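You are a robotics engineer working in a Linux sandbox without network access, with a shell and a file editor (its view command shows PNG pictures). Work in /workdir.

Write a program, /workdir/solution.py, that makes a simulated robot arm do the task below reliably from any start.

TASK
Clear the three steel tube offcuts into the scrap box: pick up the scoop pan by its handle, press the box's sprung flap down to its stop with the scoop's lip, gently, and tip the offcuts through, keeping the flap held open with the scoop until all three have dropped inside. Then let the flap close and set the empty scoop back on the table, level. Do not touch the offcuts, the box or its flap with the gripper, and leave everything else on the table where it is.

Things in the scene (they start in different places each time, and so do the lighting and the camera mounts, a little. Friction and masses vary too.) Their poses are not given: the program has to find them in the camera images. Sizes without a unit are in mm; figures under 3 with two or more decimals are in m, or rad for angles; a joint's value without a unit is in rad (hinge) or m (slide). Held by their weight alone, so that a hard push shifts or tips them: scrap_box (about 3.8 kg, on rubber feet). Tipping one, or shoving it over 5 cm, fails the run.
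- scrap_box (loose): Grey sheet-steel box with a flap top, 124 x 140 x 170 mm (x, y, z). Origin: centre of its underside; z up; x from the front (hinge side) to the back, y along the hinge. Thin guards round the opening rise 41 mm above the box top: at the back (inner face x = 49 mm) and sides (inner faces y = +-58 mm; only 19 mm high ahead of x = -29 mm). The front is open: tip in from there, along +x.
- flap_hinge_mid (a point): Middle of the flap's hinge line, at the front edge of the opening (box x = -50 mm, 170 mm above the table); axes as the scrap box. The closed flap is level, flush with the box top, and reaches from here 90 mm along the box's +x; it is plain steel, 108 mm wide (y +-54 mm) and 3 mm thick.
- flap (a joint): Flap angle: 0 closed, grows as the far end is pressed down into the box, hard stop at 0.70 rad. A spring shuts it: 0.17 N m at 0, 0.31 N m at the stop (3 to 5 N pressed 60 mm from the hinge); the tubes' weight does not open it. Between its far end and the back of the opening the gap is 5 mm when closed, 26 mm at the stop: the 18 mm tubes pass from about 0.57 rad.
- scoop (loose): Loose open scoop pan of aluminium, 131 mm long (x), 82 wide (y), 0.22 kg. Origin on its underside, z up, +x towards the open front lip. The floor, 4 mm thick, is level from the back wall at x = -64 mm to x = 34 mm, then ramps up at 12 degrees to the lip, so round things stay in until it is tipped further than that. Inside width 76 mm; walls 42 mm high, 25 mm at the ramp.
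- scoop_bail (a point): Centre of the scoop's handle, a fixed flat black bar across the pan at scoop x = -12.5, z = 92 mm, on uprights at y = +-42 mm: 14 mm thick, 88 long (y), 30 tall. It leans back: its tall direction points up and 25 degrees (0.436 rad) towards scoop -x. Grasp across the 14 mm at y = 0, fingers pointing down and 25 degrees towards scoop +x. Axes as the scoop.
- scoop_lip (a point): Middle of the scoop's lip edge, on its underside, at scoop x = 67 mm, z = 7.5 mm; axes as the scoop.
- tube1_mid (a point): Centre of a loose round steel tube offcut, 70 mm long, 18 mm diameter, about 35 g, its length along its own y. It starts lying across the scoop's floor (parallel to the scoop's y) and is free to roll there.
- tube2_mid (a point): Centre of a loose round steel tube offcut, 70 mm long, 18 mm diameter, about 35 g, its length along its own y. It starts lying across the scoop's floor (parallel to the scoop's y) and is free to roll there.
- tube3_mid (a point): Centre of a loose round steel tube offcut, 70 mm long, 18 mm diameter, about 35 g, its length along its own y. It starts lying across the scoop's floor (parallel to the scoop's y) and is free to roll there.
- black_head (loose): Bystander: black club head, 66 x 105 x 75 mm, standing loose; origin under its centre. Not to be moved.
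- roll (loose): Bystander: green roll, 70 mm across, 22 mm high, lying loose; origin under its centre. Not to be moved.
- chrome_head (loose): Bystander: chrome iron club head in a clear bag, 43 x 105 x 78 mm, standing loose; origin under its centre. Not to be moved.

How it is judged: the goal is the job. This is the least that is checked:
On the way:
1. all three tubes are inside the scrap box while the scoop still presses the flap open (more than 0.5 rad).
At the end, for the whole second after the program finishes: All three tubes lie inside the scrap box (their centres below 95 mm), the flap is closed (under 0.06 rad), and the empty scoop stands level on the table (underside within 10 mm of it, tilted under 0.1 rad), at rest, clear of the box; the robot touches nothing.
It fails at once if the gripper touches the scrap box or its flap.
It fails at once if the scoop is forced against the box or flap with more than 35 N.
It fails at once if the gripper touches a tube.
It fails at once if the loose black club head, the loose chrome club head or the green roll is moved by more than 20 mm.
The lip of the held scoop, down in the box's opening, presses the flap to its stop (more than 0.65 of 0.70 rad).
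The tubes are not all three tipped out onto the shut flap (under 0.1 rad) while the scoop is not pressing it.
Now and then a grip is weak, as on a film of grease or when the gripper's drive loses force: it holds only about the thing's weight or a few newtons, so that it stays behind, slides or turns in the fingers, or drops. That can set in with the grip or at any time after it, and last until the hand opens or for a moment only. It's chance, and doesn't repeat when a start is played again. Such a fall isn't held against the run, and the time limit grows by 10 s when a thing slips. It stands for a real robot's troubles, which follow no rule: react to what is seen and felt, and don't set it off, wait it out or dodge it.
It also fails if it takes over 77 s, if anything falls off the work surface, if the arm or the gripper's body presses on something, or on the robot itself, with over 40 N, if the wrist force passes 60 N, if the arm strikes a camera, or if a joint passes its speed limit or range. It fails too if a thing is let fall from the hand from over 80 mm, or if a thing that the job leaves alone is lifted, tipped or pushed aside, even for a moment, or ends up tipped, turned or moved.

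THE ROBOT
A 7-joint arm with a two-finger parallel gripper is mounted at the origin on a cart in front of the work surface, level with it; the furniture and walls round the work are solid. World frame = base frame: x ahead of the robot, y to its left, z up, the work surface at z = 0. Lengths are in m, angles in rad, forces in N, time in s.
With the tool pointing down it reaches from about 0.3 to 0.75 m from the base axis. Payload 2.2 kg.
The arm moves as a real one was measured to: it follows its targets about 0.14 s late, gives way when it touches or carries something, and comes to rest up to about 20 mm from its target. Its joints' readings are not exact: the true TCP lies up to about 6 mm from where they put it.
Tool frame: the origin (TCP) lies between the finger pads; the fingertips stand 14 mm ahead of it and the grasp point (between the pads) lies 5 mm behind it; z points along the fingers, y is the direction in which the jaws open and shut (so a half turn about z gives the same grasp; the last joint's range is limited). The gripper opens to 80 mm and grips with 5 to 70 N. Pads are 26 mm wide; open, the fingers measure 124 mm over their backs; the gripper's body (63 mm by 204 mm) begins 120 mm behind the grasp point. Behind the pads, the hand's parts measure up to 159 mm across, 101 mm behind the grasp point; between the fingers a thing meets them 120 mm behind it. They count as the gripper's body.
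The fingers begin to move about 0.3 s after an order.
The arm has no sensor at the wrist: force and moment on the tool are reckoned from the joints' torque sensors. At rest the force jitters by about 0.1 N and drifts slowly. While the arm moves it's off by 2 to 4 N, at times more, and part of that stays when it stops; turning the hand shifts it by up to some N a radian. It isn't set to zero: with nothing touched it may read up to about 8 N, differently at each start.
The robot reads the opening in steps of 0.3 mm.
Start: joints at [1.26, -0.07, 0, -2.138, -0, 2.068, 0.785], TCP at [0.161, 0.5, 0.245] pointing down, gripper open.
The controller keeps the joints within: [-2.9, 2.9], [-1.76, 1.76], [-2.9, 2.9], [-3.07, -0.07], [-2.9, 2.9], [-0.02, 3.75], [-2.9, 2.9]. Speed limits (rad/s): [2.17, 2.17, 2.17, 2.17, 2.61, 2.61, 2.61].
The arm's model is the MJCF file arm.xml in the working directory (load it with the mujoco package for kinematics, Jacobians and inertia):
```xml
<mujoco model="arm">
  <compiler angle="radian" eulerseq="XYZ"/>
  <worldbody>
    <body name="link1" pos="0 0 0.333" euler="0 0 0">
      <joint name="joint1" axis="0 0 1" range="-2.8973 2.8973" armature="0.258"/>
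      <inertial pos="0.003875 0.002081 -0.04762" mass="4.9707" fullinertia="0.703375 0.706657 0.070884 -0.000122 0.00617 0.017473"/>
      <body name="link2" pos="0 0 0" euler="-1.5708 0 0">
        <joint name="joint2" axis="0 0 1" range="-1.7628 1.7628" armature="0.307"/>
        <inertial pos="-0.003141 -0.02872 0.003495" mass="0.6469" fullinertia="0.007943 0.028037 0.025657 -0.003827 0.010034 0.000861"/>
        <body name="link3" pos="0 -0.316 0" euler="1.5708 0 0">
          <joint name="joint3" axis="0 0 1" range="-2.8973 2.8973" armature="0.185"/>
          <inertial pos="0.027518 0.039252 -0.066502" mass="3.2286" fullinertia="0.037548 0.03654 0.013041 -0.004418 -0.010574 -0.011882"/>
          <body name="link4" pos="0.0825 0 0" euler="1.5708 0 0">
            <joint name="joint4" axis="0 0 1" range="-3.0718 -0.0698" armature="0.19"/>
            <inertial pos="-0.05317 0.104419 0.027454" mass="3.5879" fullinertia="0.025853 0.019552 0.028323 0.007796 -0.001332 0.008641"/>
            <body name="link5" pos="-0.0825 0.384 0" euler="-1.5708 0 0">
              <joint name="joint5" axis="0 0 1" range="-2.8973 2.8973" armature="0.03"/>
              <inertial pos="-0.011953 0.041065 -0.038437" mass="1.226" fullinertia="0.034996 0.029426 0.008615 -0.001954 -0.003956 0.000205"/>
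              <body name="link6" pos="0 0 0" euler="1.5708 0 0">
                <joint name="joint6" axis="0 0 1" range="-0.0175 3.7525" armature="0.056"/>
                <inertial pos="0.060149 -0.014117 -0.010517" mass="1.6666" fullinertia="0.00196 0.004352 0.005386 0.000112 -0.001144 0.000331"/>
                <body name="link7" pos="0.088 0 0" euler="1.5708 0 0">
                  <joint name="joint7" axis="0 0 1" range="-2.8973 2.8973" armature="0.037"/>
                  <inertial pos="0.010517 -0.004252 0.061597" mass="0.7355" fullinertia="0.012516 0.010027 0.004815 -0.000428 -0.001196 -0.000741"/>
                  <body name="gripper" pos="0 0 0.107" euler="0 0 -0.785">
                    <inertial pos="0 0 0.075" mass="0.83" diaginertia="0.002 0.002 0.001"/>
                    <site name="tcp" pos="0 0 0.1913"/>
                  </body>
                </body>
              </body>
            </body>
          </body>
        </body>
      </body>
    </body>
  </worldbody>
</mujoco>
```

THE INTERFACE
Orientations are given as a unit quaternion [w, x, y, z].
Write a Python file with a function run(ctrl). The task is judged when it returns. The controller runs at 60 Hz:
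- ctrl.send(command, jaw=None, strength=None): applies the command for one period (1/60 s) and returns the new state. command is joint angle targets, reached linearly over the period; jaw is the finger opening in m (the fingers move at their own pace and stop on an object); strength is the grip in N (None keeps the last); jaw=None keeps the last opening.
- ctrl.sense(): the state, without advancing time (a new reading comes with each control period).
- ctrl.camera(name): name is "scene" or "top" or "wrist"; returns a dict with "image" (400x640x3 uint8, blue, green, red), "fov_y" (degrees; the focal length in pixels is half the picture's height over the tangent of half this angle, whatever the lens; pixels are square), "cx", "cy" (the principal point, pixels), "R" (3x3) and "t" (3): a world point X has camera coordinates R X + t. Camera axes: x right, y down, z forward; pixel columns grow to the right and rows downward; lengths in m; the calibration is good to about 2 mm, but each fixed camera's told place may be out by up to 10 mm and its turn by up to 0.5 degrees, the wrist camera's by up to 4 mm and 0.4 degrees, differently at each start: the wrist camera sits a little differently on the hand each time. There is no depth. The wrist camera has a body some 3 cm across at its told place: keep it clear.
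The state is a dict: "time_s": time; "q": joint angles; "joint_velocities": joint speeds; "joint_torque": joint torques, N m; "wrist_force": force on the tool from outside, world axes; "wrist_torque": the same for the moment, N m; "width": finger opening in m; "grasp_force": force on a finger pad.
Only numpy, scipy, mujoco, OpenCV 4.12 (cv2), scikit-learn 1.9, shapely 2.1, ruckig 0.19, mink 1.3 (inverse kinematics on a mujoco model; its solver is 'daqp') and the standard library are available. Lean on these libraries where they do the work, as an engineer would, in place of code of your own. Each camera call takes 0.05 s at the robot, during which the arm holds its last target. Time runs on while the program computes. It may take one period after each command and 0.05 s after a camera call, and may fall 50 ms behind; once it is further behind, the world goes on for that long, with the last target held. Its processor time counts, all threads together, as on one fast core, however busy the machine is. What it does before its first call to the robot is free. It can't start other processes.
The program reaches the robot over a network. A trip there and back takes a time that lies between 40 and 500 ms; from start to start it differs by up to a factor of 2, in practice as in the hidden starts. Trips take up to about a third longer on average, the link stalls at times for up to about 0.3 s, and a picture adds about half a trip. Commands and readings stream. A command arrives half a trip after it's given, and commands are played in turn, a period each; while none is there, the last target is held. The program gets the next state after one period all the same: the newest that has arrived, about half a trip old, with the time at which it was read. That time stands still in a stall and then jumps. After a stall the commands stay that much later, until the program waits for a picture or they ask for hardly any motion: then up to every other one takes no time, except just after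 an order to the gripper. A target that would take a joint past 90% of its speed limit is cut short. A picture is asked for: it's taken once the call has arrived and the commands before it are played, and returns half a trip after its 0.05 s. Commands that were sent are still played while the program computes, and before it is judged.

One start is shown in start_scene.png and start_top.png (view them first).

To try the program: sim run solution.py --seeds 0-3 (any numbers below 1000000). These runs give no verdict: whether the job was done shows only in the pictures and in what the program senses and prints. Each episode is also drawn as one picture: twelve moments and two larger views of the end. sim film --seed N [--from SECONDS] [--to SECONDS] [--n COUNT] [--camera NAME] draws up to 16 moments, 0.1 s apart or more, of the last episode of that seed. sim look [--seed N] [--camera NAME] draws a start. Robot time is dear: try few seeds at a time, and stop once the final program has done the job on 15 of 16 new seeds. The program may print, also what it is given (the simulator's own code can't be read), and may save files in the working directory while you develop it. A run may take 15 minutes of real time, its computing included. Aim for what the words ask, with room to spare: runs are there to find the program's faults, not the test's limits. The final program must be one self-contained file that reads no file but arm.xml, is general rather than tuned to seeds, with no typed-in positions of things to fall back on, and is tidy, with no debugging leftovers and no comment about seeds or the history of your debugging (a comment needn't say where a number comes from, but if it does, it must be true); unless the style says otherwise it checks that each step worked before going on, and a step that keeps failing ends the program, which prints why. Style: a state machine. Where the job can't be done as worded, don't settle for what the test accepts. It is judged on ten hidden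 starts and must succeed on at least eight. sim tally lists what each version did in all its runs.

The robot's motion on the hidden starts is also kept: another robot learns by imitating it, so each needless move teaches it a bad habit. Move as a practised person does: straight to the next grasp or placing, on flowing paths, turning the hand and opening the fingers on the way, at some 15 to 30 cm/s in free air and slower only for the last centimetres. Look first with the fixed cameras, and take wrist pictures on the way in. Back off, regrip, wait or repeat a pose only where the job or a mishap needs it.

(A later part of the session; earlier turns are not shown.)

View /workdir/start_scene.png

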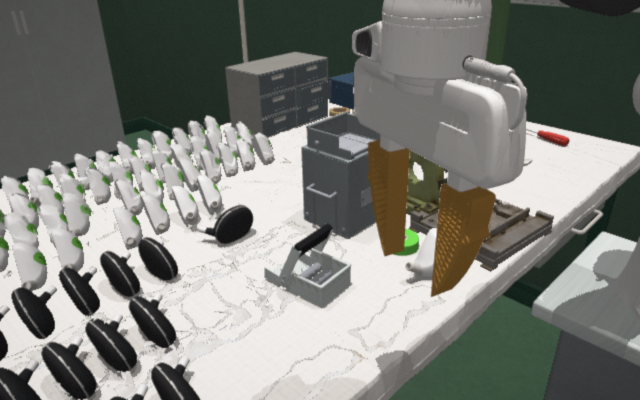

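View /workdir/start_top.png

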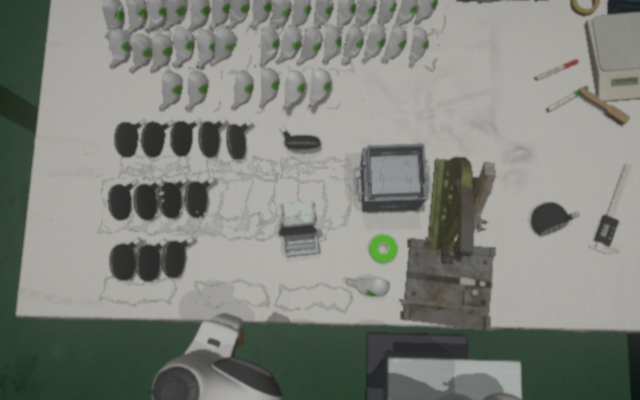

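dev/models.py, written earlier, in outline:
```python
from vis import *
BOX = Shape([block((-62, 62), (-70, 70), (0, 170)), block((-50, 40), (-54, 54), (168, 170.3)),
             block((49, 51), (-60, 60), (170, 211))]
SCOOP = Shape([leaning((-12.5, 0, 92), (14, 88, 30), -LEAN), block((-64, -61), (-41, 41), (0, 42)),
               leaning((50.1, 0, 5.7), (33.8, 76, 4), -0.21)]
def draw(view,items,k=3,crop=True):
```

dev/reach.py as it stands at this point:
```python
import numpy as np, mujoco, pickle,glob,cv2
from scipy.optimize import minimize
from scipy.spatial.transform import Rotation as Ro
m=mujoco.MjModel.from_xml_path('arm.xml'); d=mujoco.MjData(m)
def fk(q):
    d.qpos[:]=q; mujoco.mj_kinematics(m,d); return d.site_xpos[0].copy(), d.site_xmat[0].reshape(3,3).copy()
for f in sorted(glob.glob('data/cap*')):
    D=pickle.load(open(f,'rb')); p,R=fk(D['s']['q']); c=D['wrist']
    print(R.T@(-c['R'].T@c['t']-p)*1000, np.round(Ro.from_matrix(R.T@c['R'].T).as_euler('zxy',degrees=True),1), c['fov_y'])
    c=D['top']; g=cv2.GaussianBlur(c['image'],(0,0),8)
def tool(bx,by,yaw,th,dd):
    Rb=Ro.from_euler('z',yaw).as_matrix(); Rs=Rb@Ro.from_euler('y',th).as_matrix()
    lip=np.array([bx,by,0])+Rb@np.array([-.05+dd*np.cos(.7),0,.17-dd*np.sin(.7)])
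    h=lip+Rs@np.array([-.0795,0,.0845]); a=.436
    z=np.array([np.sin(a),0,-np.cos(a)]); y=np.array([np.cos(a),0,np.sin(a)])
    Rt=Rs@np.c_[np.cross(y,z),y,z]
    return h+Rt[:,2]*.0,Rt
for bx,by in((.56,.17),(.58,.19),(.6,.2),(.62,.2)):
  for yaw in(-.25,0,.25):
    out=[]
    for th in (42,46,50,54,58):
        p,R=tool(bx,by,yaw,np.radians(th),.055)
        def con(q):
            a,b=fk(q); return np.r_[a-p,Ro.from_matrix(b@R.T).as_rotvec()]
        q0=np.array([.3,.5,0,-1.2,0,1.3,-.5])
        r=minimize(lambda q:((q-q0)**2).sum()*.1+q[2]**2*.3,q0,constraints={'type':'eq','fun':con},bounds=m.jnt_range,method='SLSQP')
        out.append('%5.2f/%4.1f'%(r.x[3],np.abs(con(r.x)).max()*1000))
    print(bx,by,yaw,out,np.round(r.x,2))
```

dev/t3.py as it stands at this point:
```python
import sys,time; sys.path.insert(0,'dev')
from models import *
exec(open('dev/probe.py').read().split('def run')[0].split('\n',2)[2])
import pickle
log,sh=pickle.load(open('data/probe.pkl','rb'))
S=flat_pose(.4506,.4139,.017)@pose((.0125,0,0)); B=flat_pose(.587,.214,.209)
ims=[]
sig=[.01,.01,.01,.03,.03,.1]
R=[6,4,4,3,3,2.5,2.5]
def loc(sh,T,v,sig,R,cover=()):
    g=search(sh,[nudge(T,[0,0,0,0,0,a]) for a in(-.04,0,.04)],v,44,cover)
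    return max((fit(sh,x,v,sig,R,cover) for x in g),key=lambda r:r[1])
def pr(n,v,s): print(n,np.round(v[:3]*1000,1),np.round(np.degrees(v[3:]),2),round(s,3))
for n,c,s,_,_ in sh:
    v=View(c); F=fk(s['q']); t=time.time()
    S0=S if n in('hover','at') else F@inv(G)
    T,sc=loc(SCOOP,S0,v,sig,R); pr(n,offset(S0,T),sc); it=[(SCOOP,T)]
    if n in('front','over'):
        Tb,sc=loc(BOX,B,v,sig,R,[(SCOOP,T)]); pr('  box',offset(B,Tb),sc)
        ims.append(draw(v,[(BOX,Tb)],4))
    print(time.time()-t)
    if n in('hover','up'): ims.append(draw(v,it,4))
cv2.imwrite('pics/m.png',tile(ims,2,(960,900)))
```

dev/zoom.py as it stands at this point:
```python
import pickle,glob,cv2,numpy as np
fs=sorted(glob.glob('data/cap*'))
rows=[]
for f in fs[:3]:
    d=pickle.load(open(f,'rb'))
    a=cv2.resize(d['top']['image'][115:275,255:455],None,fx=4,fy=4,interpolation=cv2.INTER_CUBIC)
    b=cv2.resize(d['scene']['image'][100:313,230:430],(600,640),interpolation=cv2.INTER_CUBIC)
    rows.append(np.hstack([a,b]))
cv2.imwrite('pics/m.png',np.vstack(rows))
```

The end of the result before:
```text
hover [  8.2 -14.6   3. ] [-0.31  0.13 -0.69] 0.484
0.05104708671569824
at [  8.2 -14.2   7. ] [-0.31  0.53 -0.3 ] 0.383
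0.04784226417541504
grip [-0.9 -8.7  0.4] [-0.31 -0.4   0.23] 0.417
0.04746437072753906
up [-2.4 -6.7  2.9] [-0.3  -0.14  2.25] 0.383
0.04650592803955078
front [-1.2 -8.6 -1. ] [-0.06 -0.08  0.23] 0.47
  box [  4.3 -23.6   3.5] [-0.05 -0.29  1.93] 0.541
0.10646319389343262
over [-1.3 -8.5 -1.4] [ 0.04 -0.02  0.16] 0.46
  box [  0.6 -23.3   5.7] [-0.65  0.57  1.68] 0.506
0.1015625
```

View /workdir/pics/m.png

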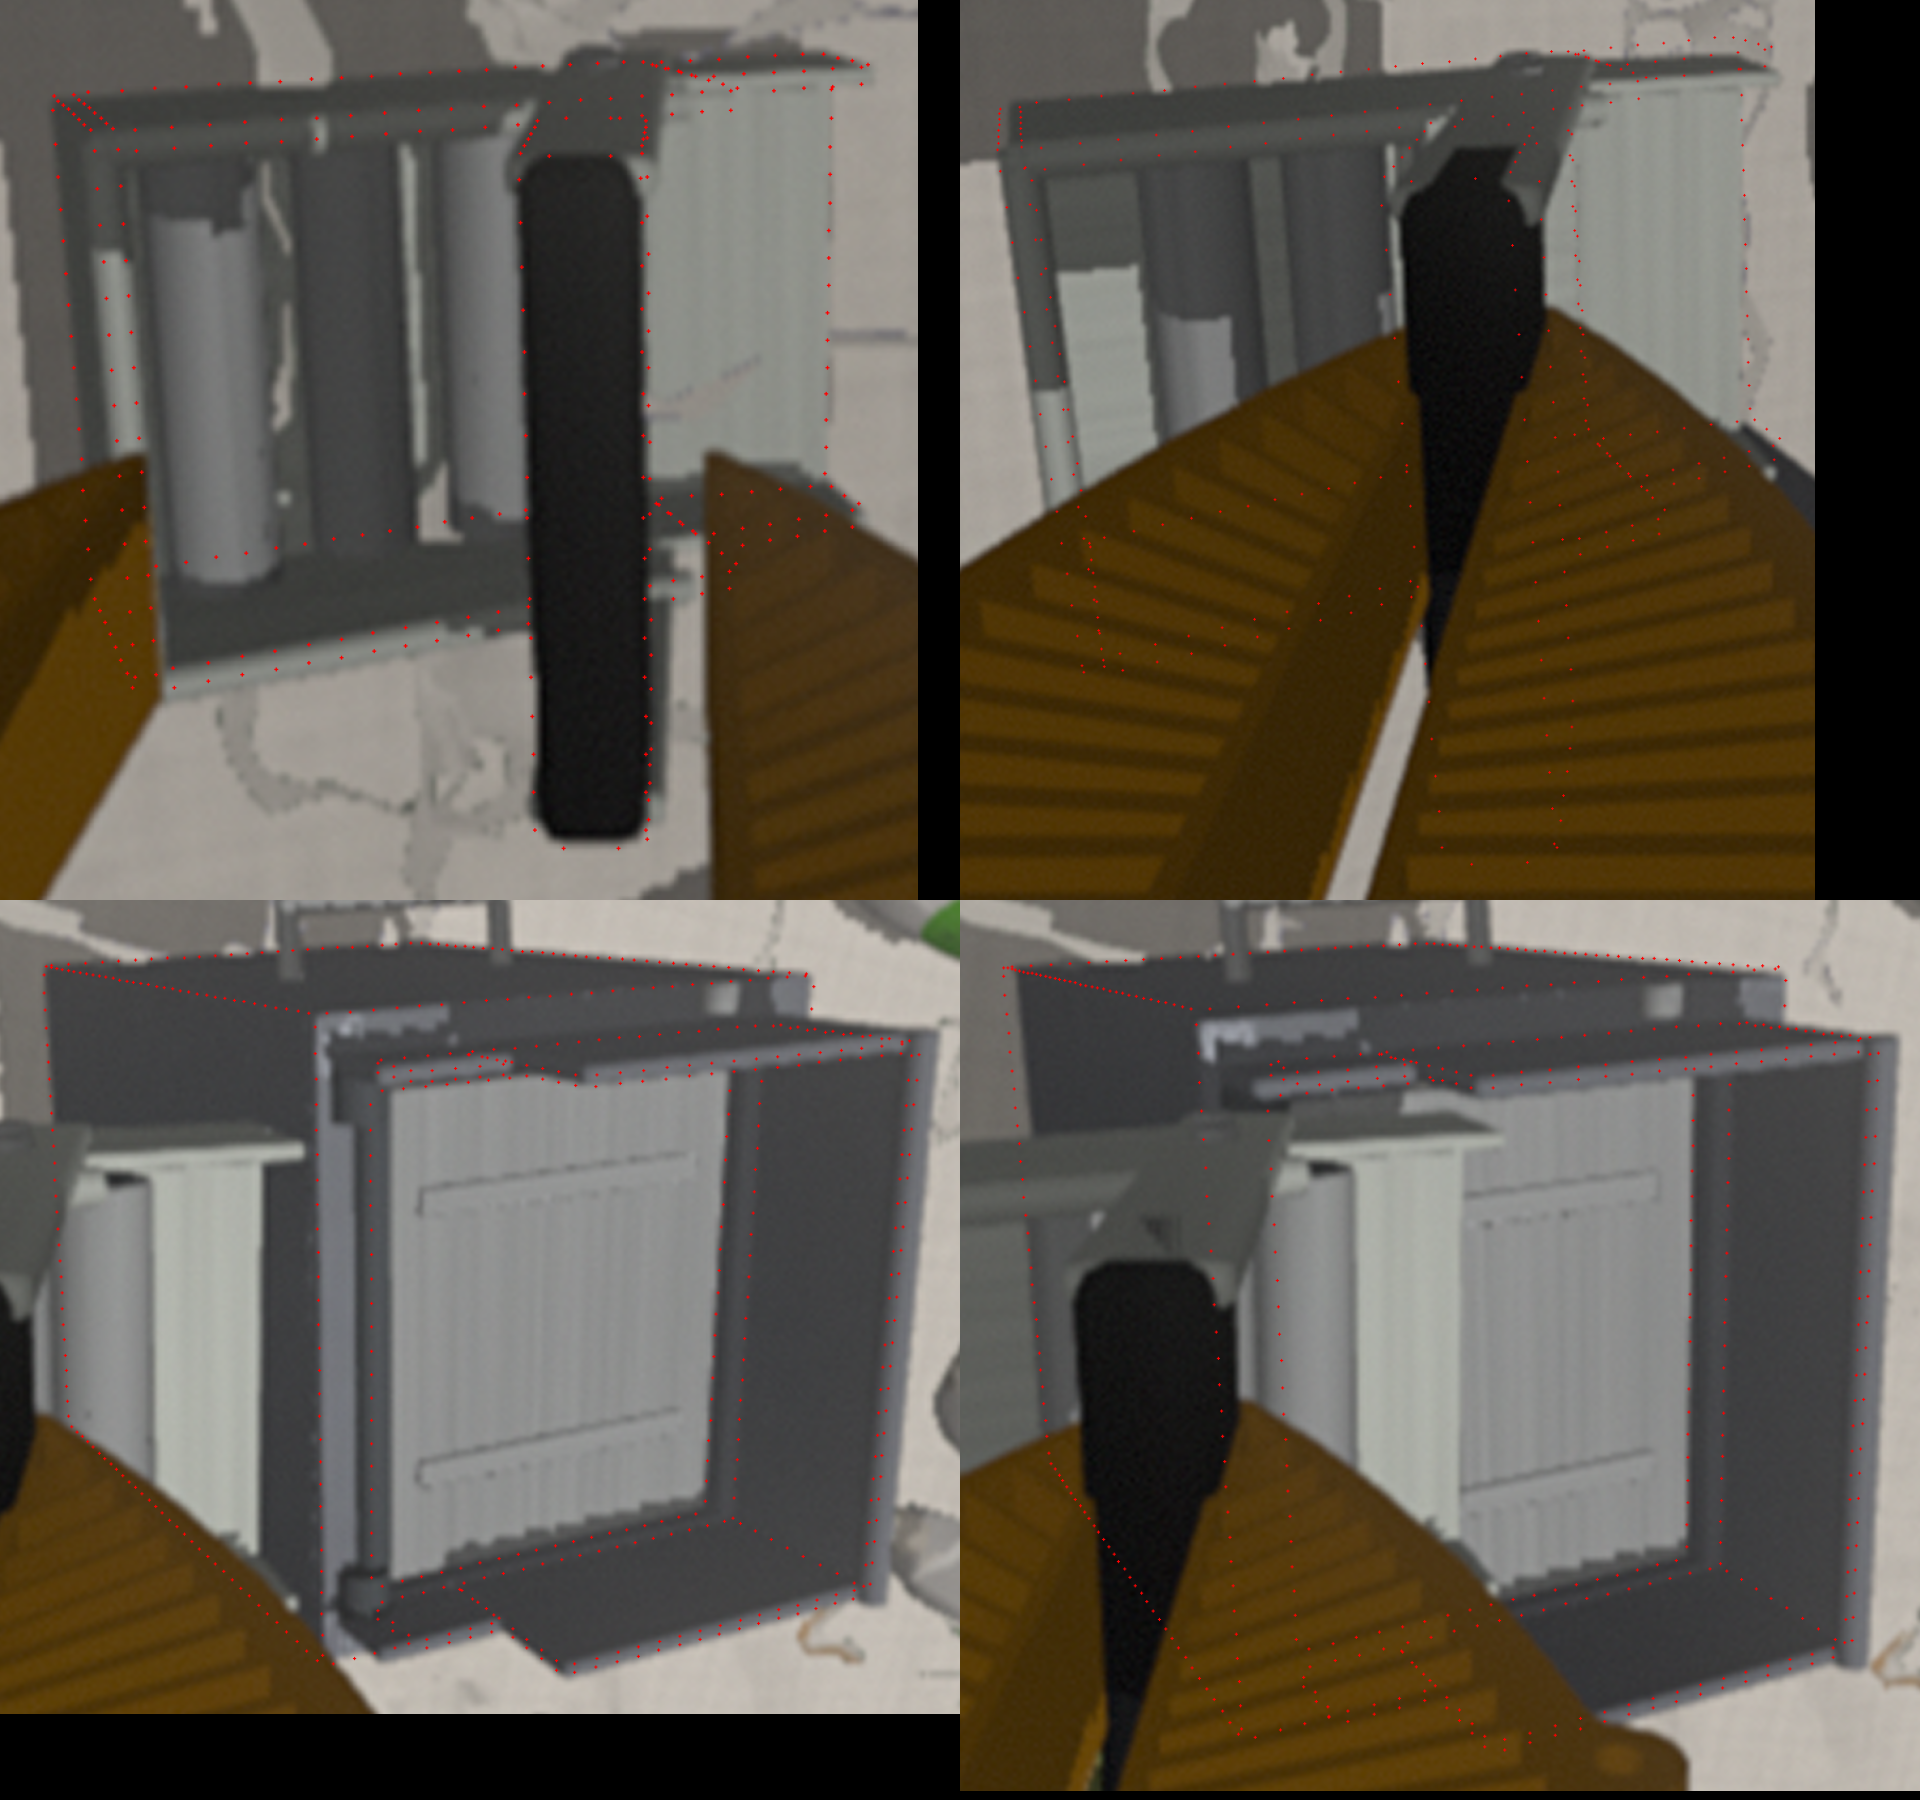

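```bash
cd /workdir; cat > dev/reach2.py <<'E'
exec(open('dev/reach.py').read().split('for f in sorted')[0])
def tool(bx,by,yaw,th,dd,lean):
    Rb=Ro.from_euler('z',yaw).as_matrix(); Rs=Rb@Ro.from_euler('y',th).as_matrix()
    lip=np.array([bx,by,0])+Rb@np.array([-.05+dd*np.cos(.7),0,.17-dd*np.sin(.7)])
    h=lip+Rs@np.array([-.0795,0,.0845]); a=.436
    z=np.array([np.sin(a),0,-np.cos(a)]); y=np.array([np.cos(a),0,np.sin(a)])
    Rt=Rs@np.c_[np.cross(y,z),y,z]@Ro.from_euler('y',lean).as_matrix()
    return h+Rt[:,2]*.005,Rt
for bx,by in((.58,.17),(.6,.19),(.62,.2)):
  for yaw in(-.25,0,.25):
    out=[]
    for lean in (0,15,25,30,35):
        def con(x):
            p,R=tool(bx,by,yaw,x[7],.054,np.radians(lean))
            a,b=fk(x[:7]); return np.r_[a-p,Ro.from_matrix(b@R.T).as_rotvec()]
        q0=np.array([.3,.7,0,-1.,0,1.3,-.5,.8]); b=np.vstack([m.jnt_range,[0,1.3]]); b[3,1]=-.8; b[2]=(-.01,.01)
        r=minimize(lambda q:-q[7],q0,constraints={'type':'eq','fun':con},bounds=b,method='SLSQP')
        out.append('%5.1f'%(np.degrees(r.x[7])))
    print(bx,by,yaw,out,np.round(r.x,2))
E
python dev/reach2.py
python - <<'E'
import pickle,cv2,numpy as np
log,sh=pickle.load(open('data/probe.pkl','rb'))
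cv2.imwrite('pics/m.png',np.vstack([cv2.resize(sh[k][3]['image'],None,fx=2,fy=2,interpolation=cv2.INTER_CUBIC) for k in (1,5)]))
import matplotlib
E
```

View /workdir/pics/m.png

```text
0.58 0.17 -0.25 [' 56.4', ' 63.5', ' 69.3', ' 72.7', ' 74.5'] [-0.1   0.92  0.01 -0.92  0.78  1.2  -0.3   1.3 ]
0.58 0.17 0 [' 53.9', ' 57.7', ' 61.0', ' 63.0', ' 65.2'] [-0.03  0.94  0.01 -0.8   0.66  1.13 -0.48  1.14]
0.58 0.17 0.25 [' 53.0', ' 53.9', ' 55.1', ' 55.9', ' 56.9'] [ 0.02  0.9   0.01 -0.8   0.54  1.1  -0.72  0.99]
0.6 0.19 -0.25 [' 52.5', ' 59.8', ' 65.6', ' 68.9', ' 72.6'] [-0.07  0.99  0.01 -0.8   0.8   1.2  -0.25  1.27]
0.6 0.19 0 [' 50.3', ' 54.2', ' 57.5', ' 59.4', ' 61.6'] [-0.    0.93  0.01 -0.8   0.66  1.19 -0.49  1.08]
0.6 0.19 0.25 [' 49.4', ' 50.5', ' 51.6', ' 52.4', ' 53.4'] [ 0.05  0.9   0.01 -0.8   0.55  1.16 -0.74  0.93]
0.62 0.2 -0.25 [' 49.0', ' 56.2', ' 61.8', ' 65.0', ' 68.5'] [-0.05  0.97  0.01 -0.8   0.79  1.26 -0.28  1.2 ]
0.62 0.2 0 [' 47.0', ' 50.9', ' 54.1', ' 55.9', ' 58.0'] [ 0.01  0.92  0.01 -0.8   0.66  1.24 -0.51  1.01]
0.62 0.2 0.25 [' 46.3', ' 47.3', ' 48.4', ' 49.1', ' 50.0'] [ 0.06  0.89  0.01 -0.8   0.56  1.21 -0.76  0.87]
Traceback (most recent call last):
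  File "<stdin>", line 4, in <module>
ModuleNotFoundError: No module named 'matplotlib'
```

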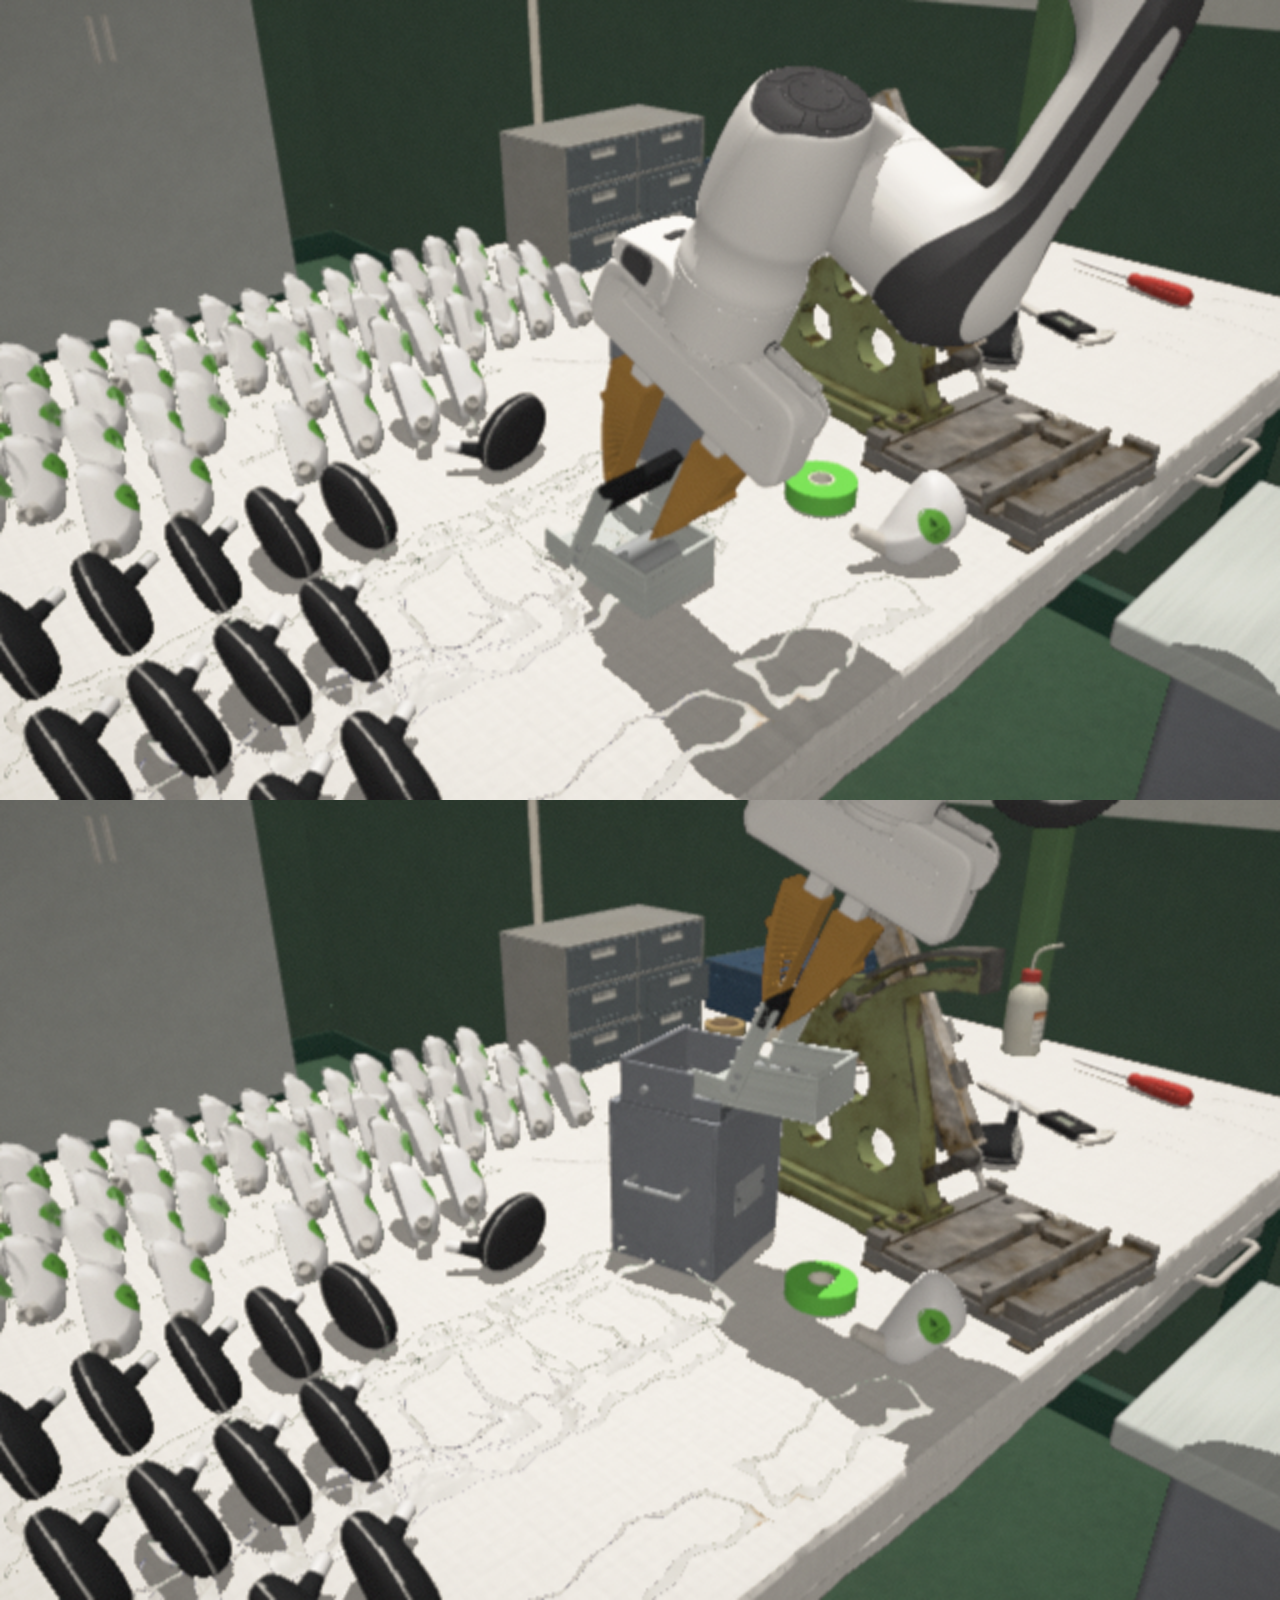

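```bash
cd /workdir; python - <<'E'
import pickle,cv2,numpy as np,sys
sys.path.insert(0,'dev')
from models import *
log,sh=pickle.load(open('data/probe.pkl','rb'))
sc=View(sh[5][3]); top=View(sh[1][4])
a=cv2.resize(sc.image[40:240,370:530],None,fx=5,fy=5,interpolation=cv2.INTER_CUBIC)
b=cv2.resize(top.image[125:325,370:530],None,fx=5,fy=5,interpolation=cv2.INTER_CUBIC)
cv2.imwrite('pics/m.png',np.hstack([a,b]))
pickle.dump((sh[5][3],sh[1][4]),open('data/mach.pkl','wb'))
E
```

View /workdir/pics/m.png

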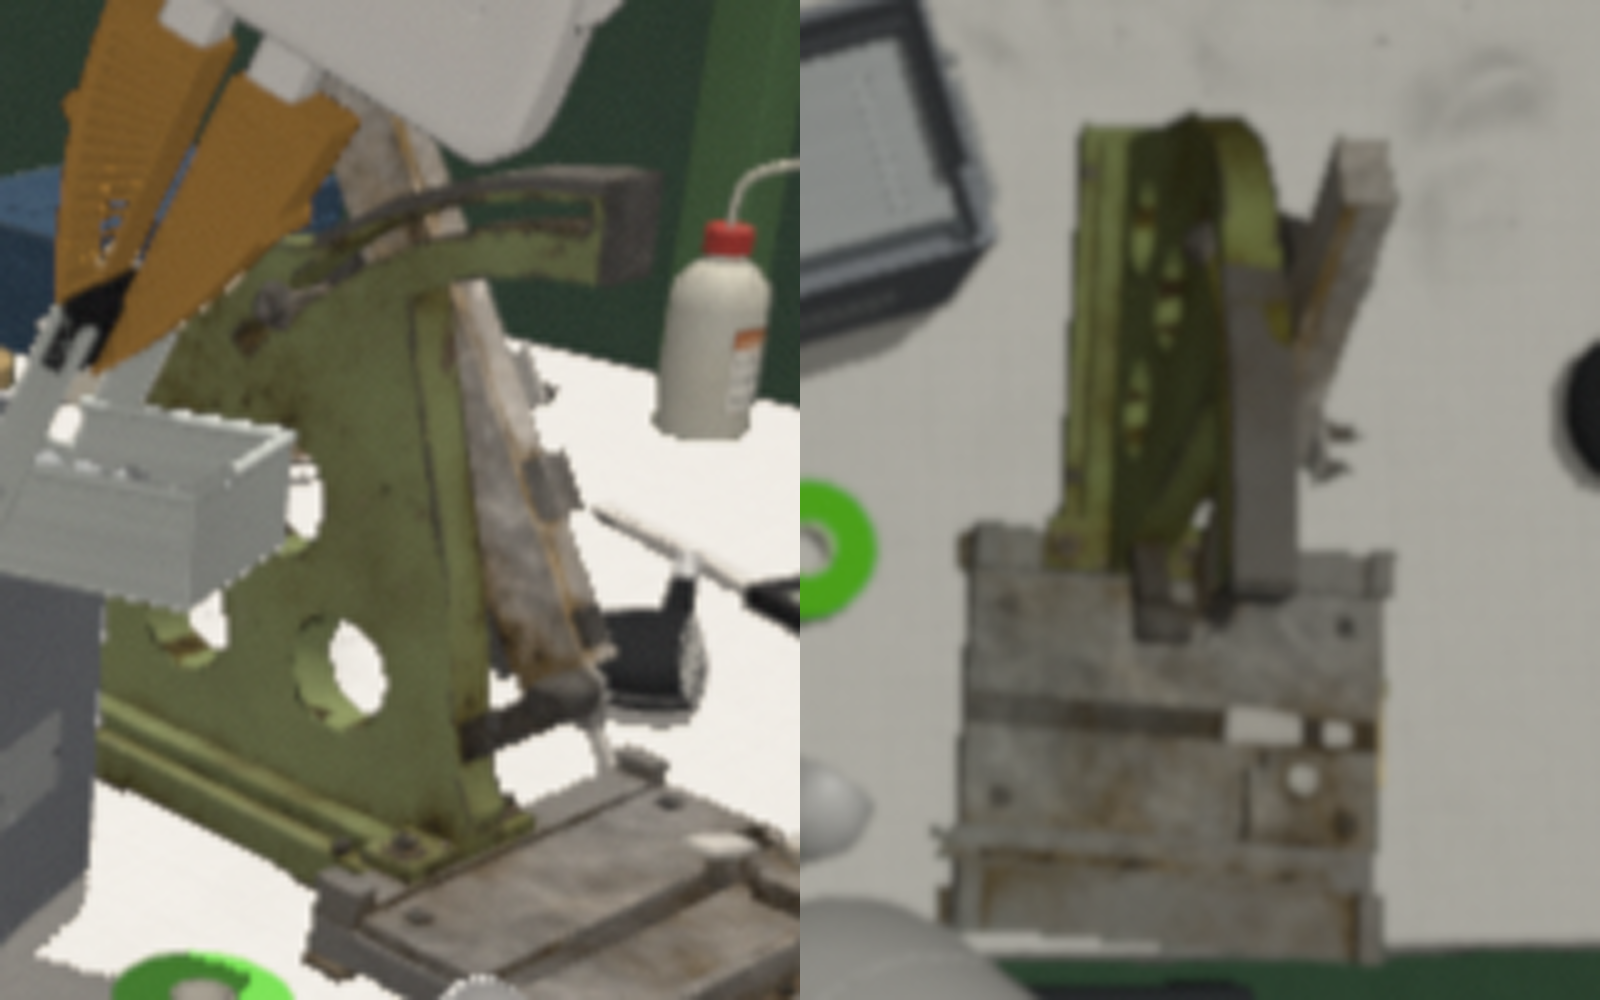

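```bash
cd /workdir; python - <<'E'
import pickle,cv2,numpy as np,sys
sys.path.insert(0,'dev')
from models import *
sc,top=map(View,pickle.load(open('data/mach.pkl','rb')))
def tri(a,b):
    a=np.array(a)/5+[370,40]; b=(np.array(b)-[800,0])/5+[370,125]
    d1=sc.on_plane(a,0)[0]-sc.eye; d2=top.on_plane(b,0)[0]-top.eye
    t=np.linalg.lstsq(np.c_[d1,-d2],top.eye-sc.eye,rcond=None)[0]
    print(np.round(sc.eye+t[0]*d1,3),np.round(top.eye+t[1]*d2,3))
tri((603,178),(1235,595)); tri((330,70),(1345,200)); tri((265,305),(1195,240)); tri((400,850),(1068,545))
log,sh=pickle.load(open('data/probe.pkl','rb'))
qc=np.array([l[0] for l in log]); q=np.array([l[1]['q'] for l in log]); t=np.array([l[1]['time_s'] for l in log])
np.set_printoptions(precision=3,suppress=True,linewidth=160)
for i in range(0,len(log),12):
    s=log[i][1]; print(i,'%.2f'%t[i],np.round((qc[max(i-12,0)]-q[i])*1000).astype(int),np.round(s['wrist_force'],1),'%.4f %.1f'%(s['width'],s['grasp_force']))
E
```

```text
[0.383 0.067 0.317] [0.373 0.062 0.318]
[0.536 0.019 0.327] [0.526 0.012 0.327]
[0.532 0.055 0.239] [0.529 0.053 0.239]
[0.423 0.082 0.041] [0.418 0.078 0.042]
0 0.00 [0 0 0 0 0 0 0] [-0.2 -2.  -0.5] 0.0806 0.0
12 0.18 [0 0 0 0 0 0 0] [-0.2 -1.9 -0.4] 0.0806 0.0
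24 0.38 [-2  0 -1 -1 -5  4 -4] [-0.4 -1.3 -0.5] 0.0789 0.0
36 0.58 [ -5   1  -1  -5 -13  15 -11] [-1.4 -1.1  0. ] 0.0605 0.0
48 0.78 [ -5   3   1  -6 -13  18 -12] [-2.1  0.1 -0.1] 0.0550 0.0
60 0.98 [ -5   3   2  -7 -14  19 -13] [-1.8 -0.1  1.4] 0.0550 0.0
72 1.18 [ -6   3   3  -7 -14  19 -13] [-1.4  0.5  1.2] 0.0550 0.0
84 1.38 [ -6   5   3  -4 -15  20 -13] [-1.1 -0.1  2. ] 0.0550 0.0
96 1.58 [ -6   6   2  -2 -18  20 -11] [-0.4  0.1  0.6] 0.0550 0.0
108 1.78 [-13   7   4  -2 -30  27  -4] [-2.2 -0.2  0.9] 0.0550 0.0
120 1.98 [-19   4  16  -1 -27  20   2] [-1.5  0.1  2.1] 0.0550 0.0
132 2.18 [-21   2  22  -1 -23  15   5] [-2.1  0.1  1.1] 0.0550 0.0
144 2.38 [-18   2  16  -1 -22  15   5] [-1.2  0.   1. ] 0.0550 0.0
156 3.06 [-18   2  16  -1 -22  15   5] [-1.1  0.   1.1] 0.0550 0.0
168 3.25 [-18   2  16  -1 -22  15   5] [-1.1  0.2  0.8] 0.0550 0.0
180 3.46 [-21  10  18   2 -22  18  12] [-2.2  0.3  2.6] 0.0550 0.0
192 3.66 [-19  26  17  16 -26  18  29] [-1.2  0.6  1.8] 0.0550 0.0
204 3.86 [-13  33  12  32 -28  12  33] [-1.5  0.6  1.4] 0.0550 0.0
216 4.06 [-11  22  12  28 -30   8  34] [-1.5  0.5  1.2] 0.0550 0.0
228 4.26 [-16   9  18  17 -31   6  35] [-1.4 -0.1  0.8] 0.0550 0.0
240 4.46 [-16   8  17  14 -31   6  34] [-2.1 -0.5  0.3] 0.0550 0.0
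252 5.12 [-16   8  17  14 -31   6  34] [-1.9 -0.5 -0. ] 0.0550 0.0
264 5.33 [-16   8  17  14 -31   6  34] [-2.  -0.6  0.1] 0.0550 0.0
276 5.53 [-16   8  17  14 -31   6  34] [-1.8 -0.6 -0.1] 0.0530 0.0
288 5.72 [-15   8  17  11 -29   6  34] [-1.3 -0.7  2.1] 0.0343 0.8
300 5.92 [-13   8  17   6 -27   6  34] [-1.5 -0.3  2. ] 0.0143 0.9
312 6.12 [-13   8  17   6 -26   6  34] [-2.8 -0.9  2.2] 0.0116 60.0
324 6.78 [-13   8  17   6 -26   6  34] [-2.8 -1.   2.2] 0.0116 60.0
336 6.98 [-14   8  17   6 -26   6  34] [-2.5 -1.2  2. ] 0.0116 60.0
348 7.18 [-17   0  22   4 -20  -2  26] [-2.6 -1.4 -0.1] 0.0116 60.0
360 7.38 [-14 -35  22  -1  15 -26 -15] [-2.  -1.5 -4.6] 0.0116 60.0
372 7.58 [-13 -57  21  -9  22 -34 -29] [-1.  -0.  -4.7] 0.0116 60.0
384 7.78 [ -7 -49  15  -8  24 -30 -28] [-0.4 -0.4 -2.9] 0.0116 60.0
396 7.98 [  6 -31   5   4  25 -29 -26] [ 0.4 -0.9 -2. ] 0.0116 60.0
408 8.18 [ 11 -19   0  14  26 -29 -25] [-0.  -0.2 -2.3] 0.0116 60.0
420 8.38 [ 13 -17  -5  16  26 -28 -26] [-1.1 -0.5 -2.4] 0.0116 60.0
432 8.58 [ 16 -18  -9  16  25 -26 -26] [-1.3 -0.4 -3.4] 0.0116 60.0
444 8.78 [ 16 -18  -9  16  25 -26 -26] [-1.4 -0.1 -3.2] 0.0116 60.0
456 9.45 [ 16 -18  -9  16  25 -25 -26] [-1.4 -0.3 -2.9] 0.0116 60.0
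468 9.65 [ 16 -18 -10  15  25 -25 -26] [-1.2 -0.2 -3. ] 0.0116 60.0
480 9.85 [ 17 -27 -14   5  25 -21 -26] [-2.3  0.3 -2.9] 0.0116 60.0
492 10.05 [  8 -55 -10 -29  24  -2 -28] [-0.3  2.2 -2.2] 0.0116 60.0
504 10.25 [ -6 -74  -2 -54  23  19 -30] [-0.6  2.1 -3.3] 0.0116 60.0
516 10.45 [ -7 -80   1 -61  22  23 -31] [ 0.3  2.6 -1.4] 0.0116 60.0
528 10.65 [ -7 -77   3 -55  23  24 -30] [ 0.   1.5 -2.7] 0.0116 60.0
540 10.85 [ -8 -66   5 -43  23  22 -30] [ 0.6  1.9 -2.4] 0.0116 60.0
552 11.05 [ -9 -52   6 -28  23  20 -30] [ 0.8  1.6 -2.8] 0.0116 60.0
564 11.25 [-16 -40  14 -17  25  17 -29] [ 0.   0.3 -3. ] 0.0116 60.0
576 11.45 [-24 -35  25 -11  31  15 -28] [ 0.8  0.6 -2.6] 0.0116 60.0
588 11.65 [-21 -35  19 -10  28  14 -28] [ 1.   0.2 -2.8] 0.0116 60.0
600 12.33 [-21 -35  19 -10  28  13 -28] [ 0.9 -0.2 -2.8] 0.0116 60.0
612 12.53 [-21 -35  19 -10  25  13 -26] [ 0.7 -0.1 -2.7] 0.0116 60.0
624 12.73 [-27 -14  23   1  28  16 -28] [-0.8  0.3 -2.1] 0.0116 60.0
636 12.93 [-24  37  22  40  29  14 -27] [-1.8  0.5 -2.5] 0.0116 60.0
648 13.13 [-22  53  22  57  29  10 -26] [-1.4 -0.5 -1.6] 0.0116 60.0
660 13.33 [-21  27  22  43  29   5 -26] [ 0.1  0.7 -2.1] 0.0116 60.0
672 13.53 [-22  -1  23  23  30   4 -28] [-0.1  0.7 -1.3] 0.0116 60.0
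684 13.73 [-19  -3  19  21  29   4 -28] [-0.5  0.7 -1.9] 0.0116 60.0
```

```bash
cd /workdir; cat > dev/ident.py <<'E'
import pickle,numpy as np,mujoco,sys
from scipy.signal import savgol_filter
from scipy.optimize import least_squares
np.set_printoptions(precision=2,suppress=True,linewidth=170)
m=mujoco.MjModel.from_xml_path('arm.xml'); d=mujoco.MjData(m)
log,sh=pickle.load(open('data/probe.pkl','rb'))
qc=np.array([l[0] for l in log]); q=np.array([l[1]['q'] for l in log]); t=np.array([l[1]['time_s'] for l in log]); v=np.array([l[1]['joint_velocities'] for l in log])
print(np.unique(np.round(np.diff(t),4),return_counts=True))
a=savgol_filter(v,11,2,deriv=1,delta=1/60,axis=0); v=savgol_filter(v,7,2,axis=0)
Js=[];Jt=[];Ma=[]
for i in range(len(q)):
    d.qpos[:]=q[i]; d.qvel[:]=v[i]; mujoco.mj_forward(m,d); J=np.zeros((6,7)); mujoco.mj_jacSite(m,d,J[:3],J[3:],0); Jt.append(J)
    r=np.zeros(7); mujoco.mj_mulM(m,d,r,a[i]); Ma.append(r)
Jt=np.array(Jt);Ma=np.array(Ma)
Z=[]
for i in range(len(q)):
    d.qpos[:]=q[i]; mujoco.mj_kinematics(m,d); Z.append(d.site_xmat[0].reshape(3,3)[:,2].copy())
Z=np.array(Z)
def Jat(b): 
    J=Jt.copy(); J[:,:3]+=np.cross(Jt[:,3:].transpose(0,2,1),b*Z[:,None]).transpose(0,2,1); return J
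load=Jat(.06)[:,2]*-3.2*(np.arange(len(q))>365)[:,None]
ok=(np.abs(v)>.02); ok[270:370]=False
def res(x):
    Kq,Dq,f=x[:7],x[7:14],x[14:21]; kx,kr,dx,dr,b,k=x[21:]
    J=Jat(b); c=np.array([np.interp(t-k,t,qc[:,j]) for j in range(7)]).T
    e=c-q
    w=np.einsum('nij,nj->ni',J,e)*np.repeat([kx,kr],3)-np.einsum('nij,nj->ni',J,v)*np.repeat([dx,dr],3)
    tau=Kq*e-Dq*v+np.einsum('nij,ni->nj',J,w)+load-Ma
    return (tau-f*np.sign(v))*ok
x0=np.r_[40,30,50,25,35,25,10,4,6,5,5,3,2,1,[.8]*7,400,15,37,2,-.19,.1]
for kx in(400,750):
  x0[21]=kx
  for free in ([*range(14,21),26],[*range(14,21),21,22,23,24,25,26],[*range(7,27)]):
    def r(y): x=x0.copy(); x[free]=y; return res(x).ravel()
    s=least_squares(r,x0[free],loss='soft_l1',f_scale=.2); x=x0.copy(); x[free]=s.x
    print(x[7:],np.sqrt((res(x)**2).sum(0)/ok.sum(0)))
E
python dev/ident.py
```

```text
(array([0.  , 0.01, 0.01, 0.02, 0.02, 0.03, 0.05, 0.47, 0.48, 0.49, 0.5 ]), array([  3,  20,  13, 208, 413,  32,   1,   1,   2,   1,   1]))
[  4.     6.     5.     5.     3.     2.     1.     0.92   0.82   0.87   0.8    1.17   0.65   0.36 400.    15.    37.     2.    -0.19   0.09] [0.28 1.43 0.28 0.75 0.13 0.11 0.05]
[  4.     6.     5.     5.     3.     2.     1.     0.98   0.99   0.87   0.75   1.12   0.57   0.31 226.74  13.38  14.74   2.2   -0.19   0.09] [0.32 0.6  0.27 0.39 0.11 0.17 0.07]
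[  7.97   8.08   6.12   7.12   3.93   3.74   1.28   0.65   0.61   0.9    0.48   1.12   0.27   0.29 224.73   9.44  20.12   1.85  -0.2    0.06] [0.18 0.46 0.19 0.35 0.1  0.17 0.08]
[  4.     6.     5.     5.     3.     2.     1.     0.84   1.19   0.92   0.84   0.89   0.37   0.19 750.    15.    37.     2.    -0.19   0.14] [0.49 3.04 0.4  2.32 0.37 0.53 0.14]
[  4.     6.     5.     5.     3.     2.     1.     0.97   0.97   0.86   0.74   1.1    0.55   0.31 228.93  13.35  13.99   2.08  -0.19   0.09] [0.32 0.62 0.28 0.38 0.12 0.16 0.07]
[  7.97   8.08   6.12   7.12   3.93   3.74   1.28   0.65   0.61   0.9    0.48   1.12   0.27   0.29 224.73   9.44  20.12   1.85  -0.2    0.06] [0.18 0.46 0.19 0.35 0.1  0.17 0.08]
```

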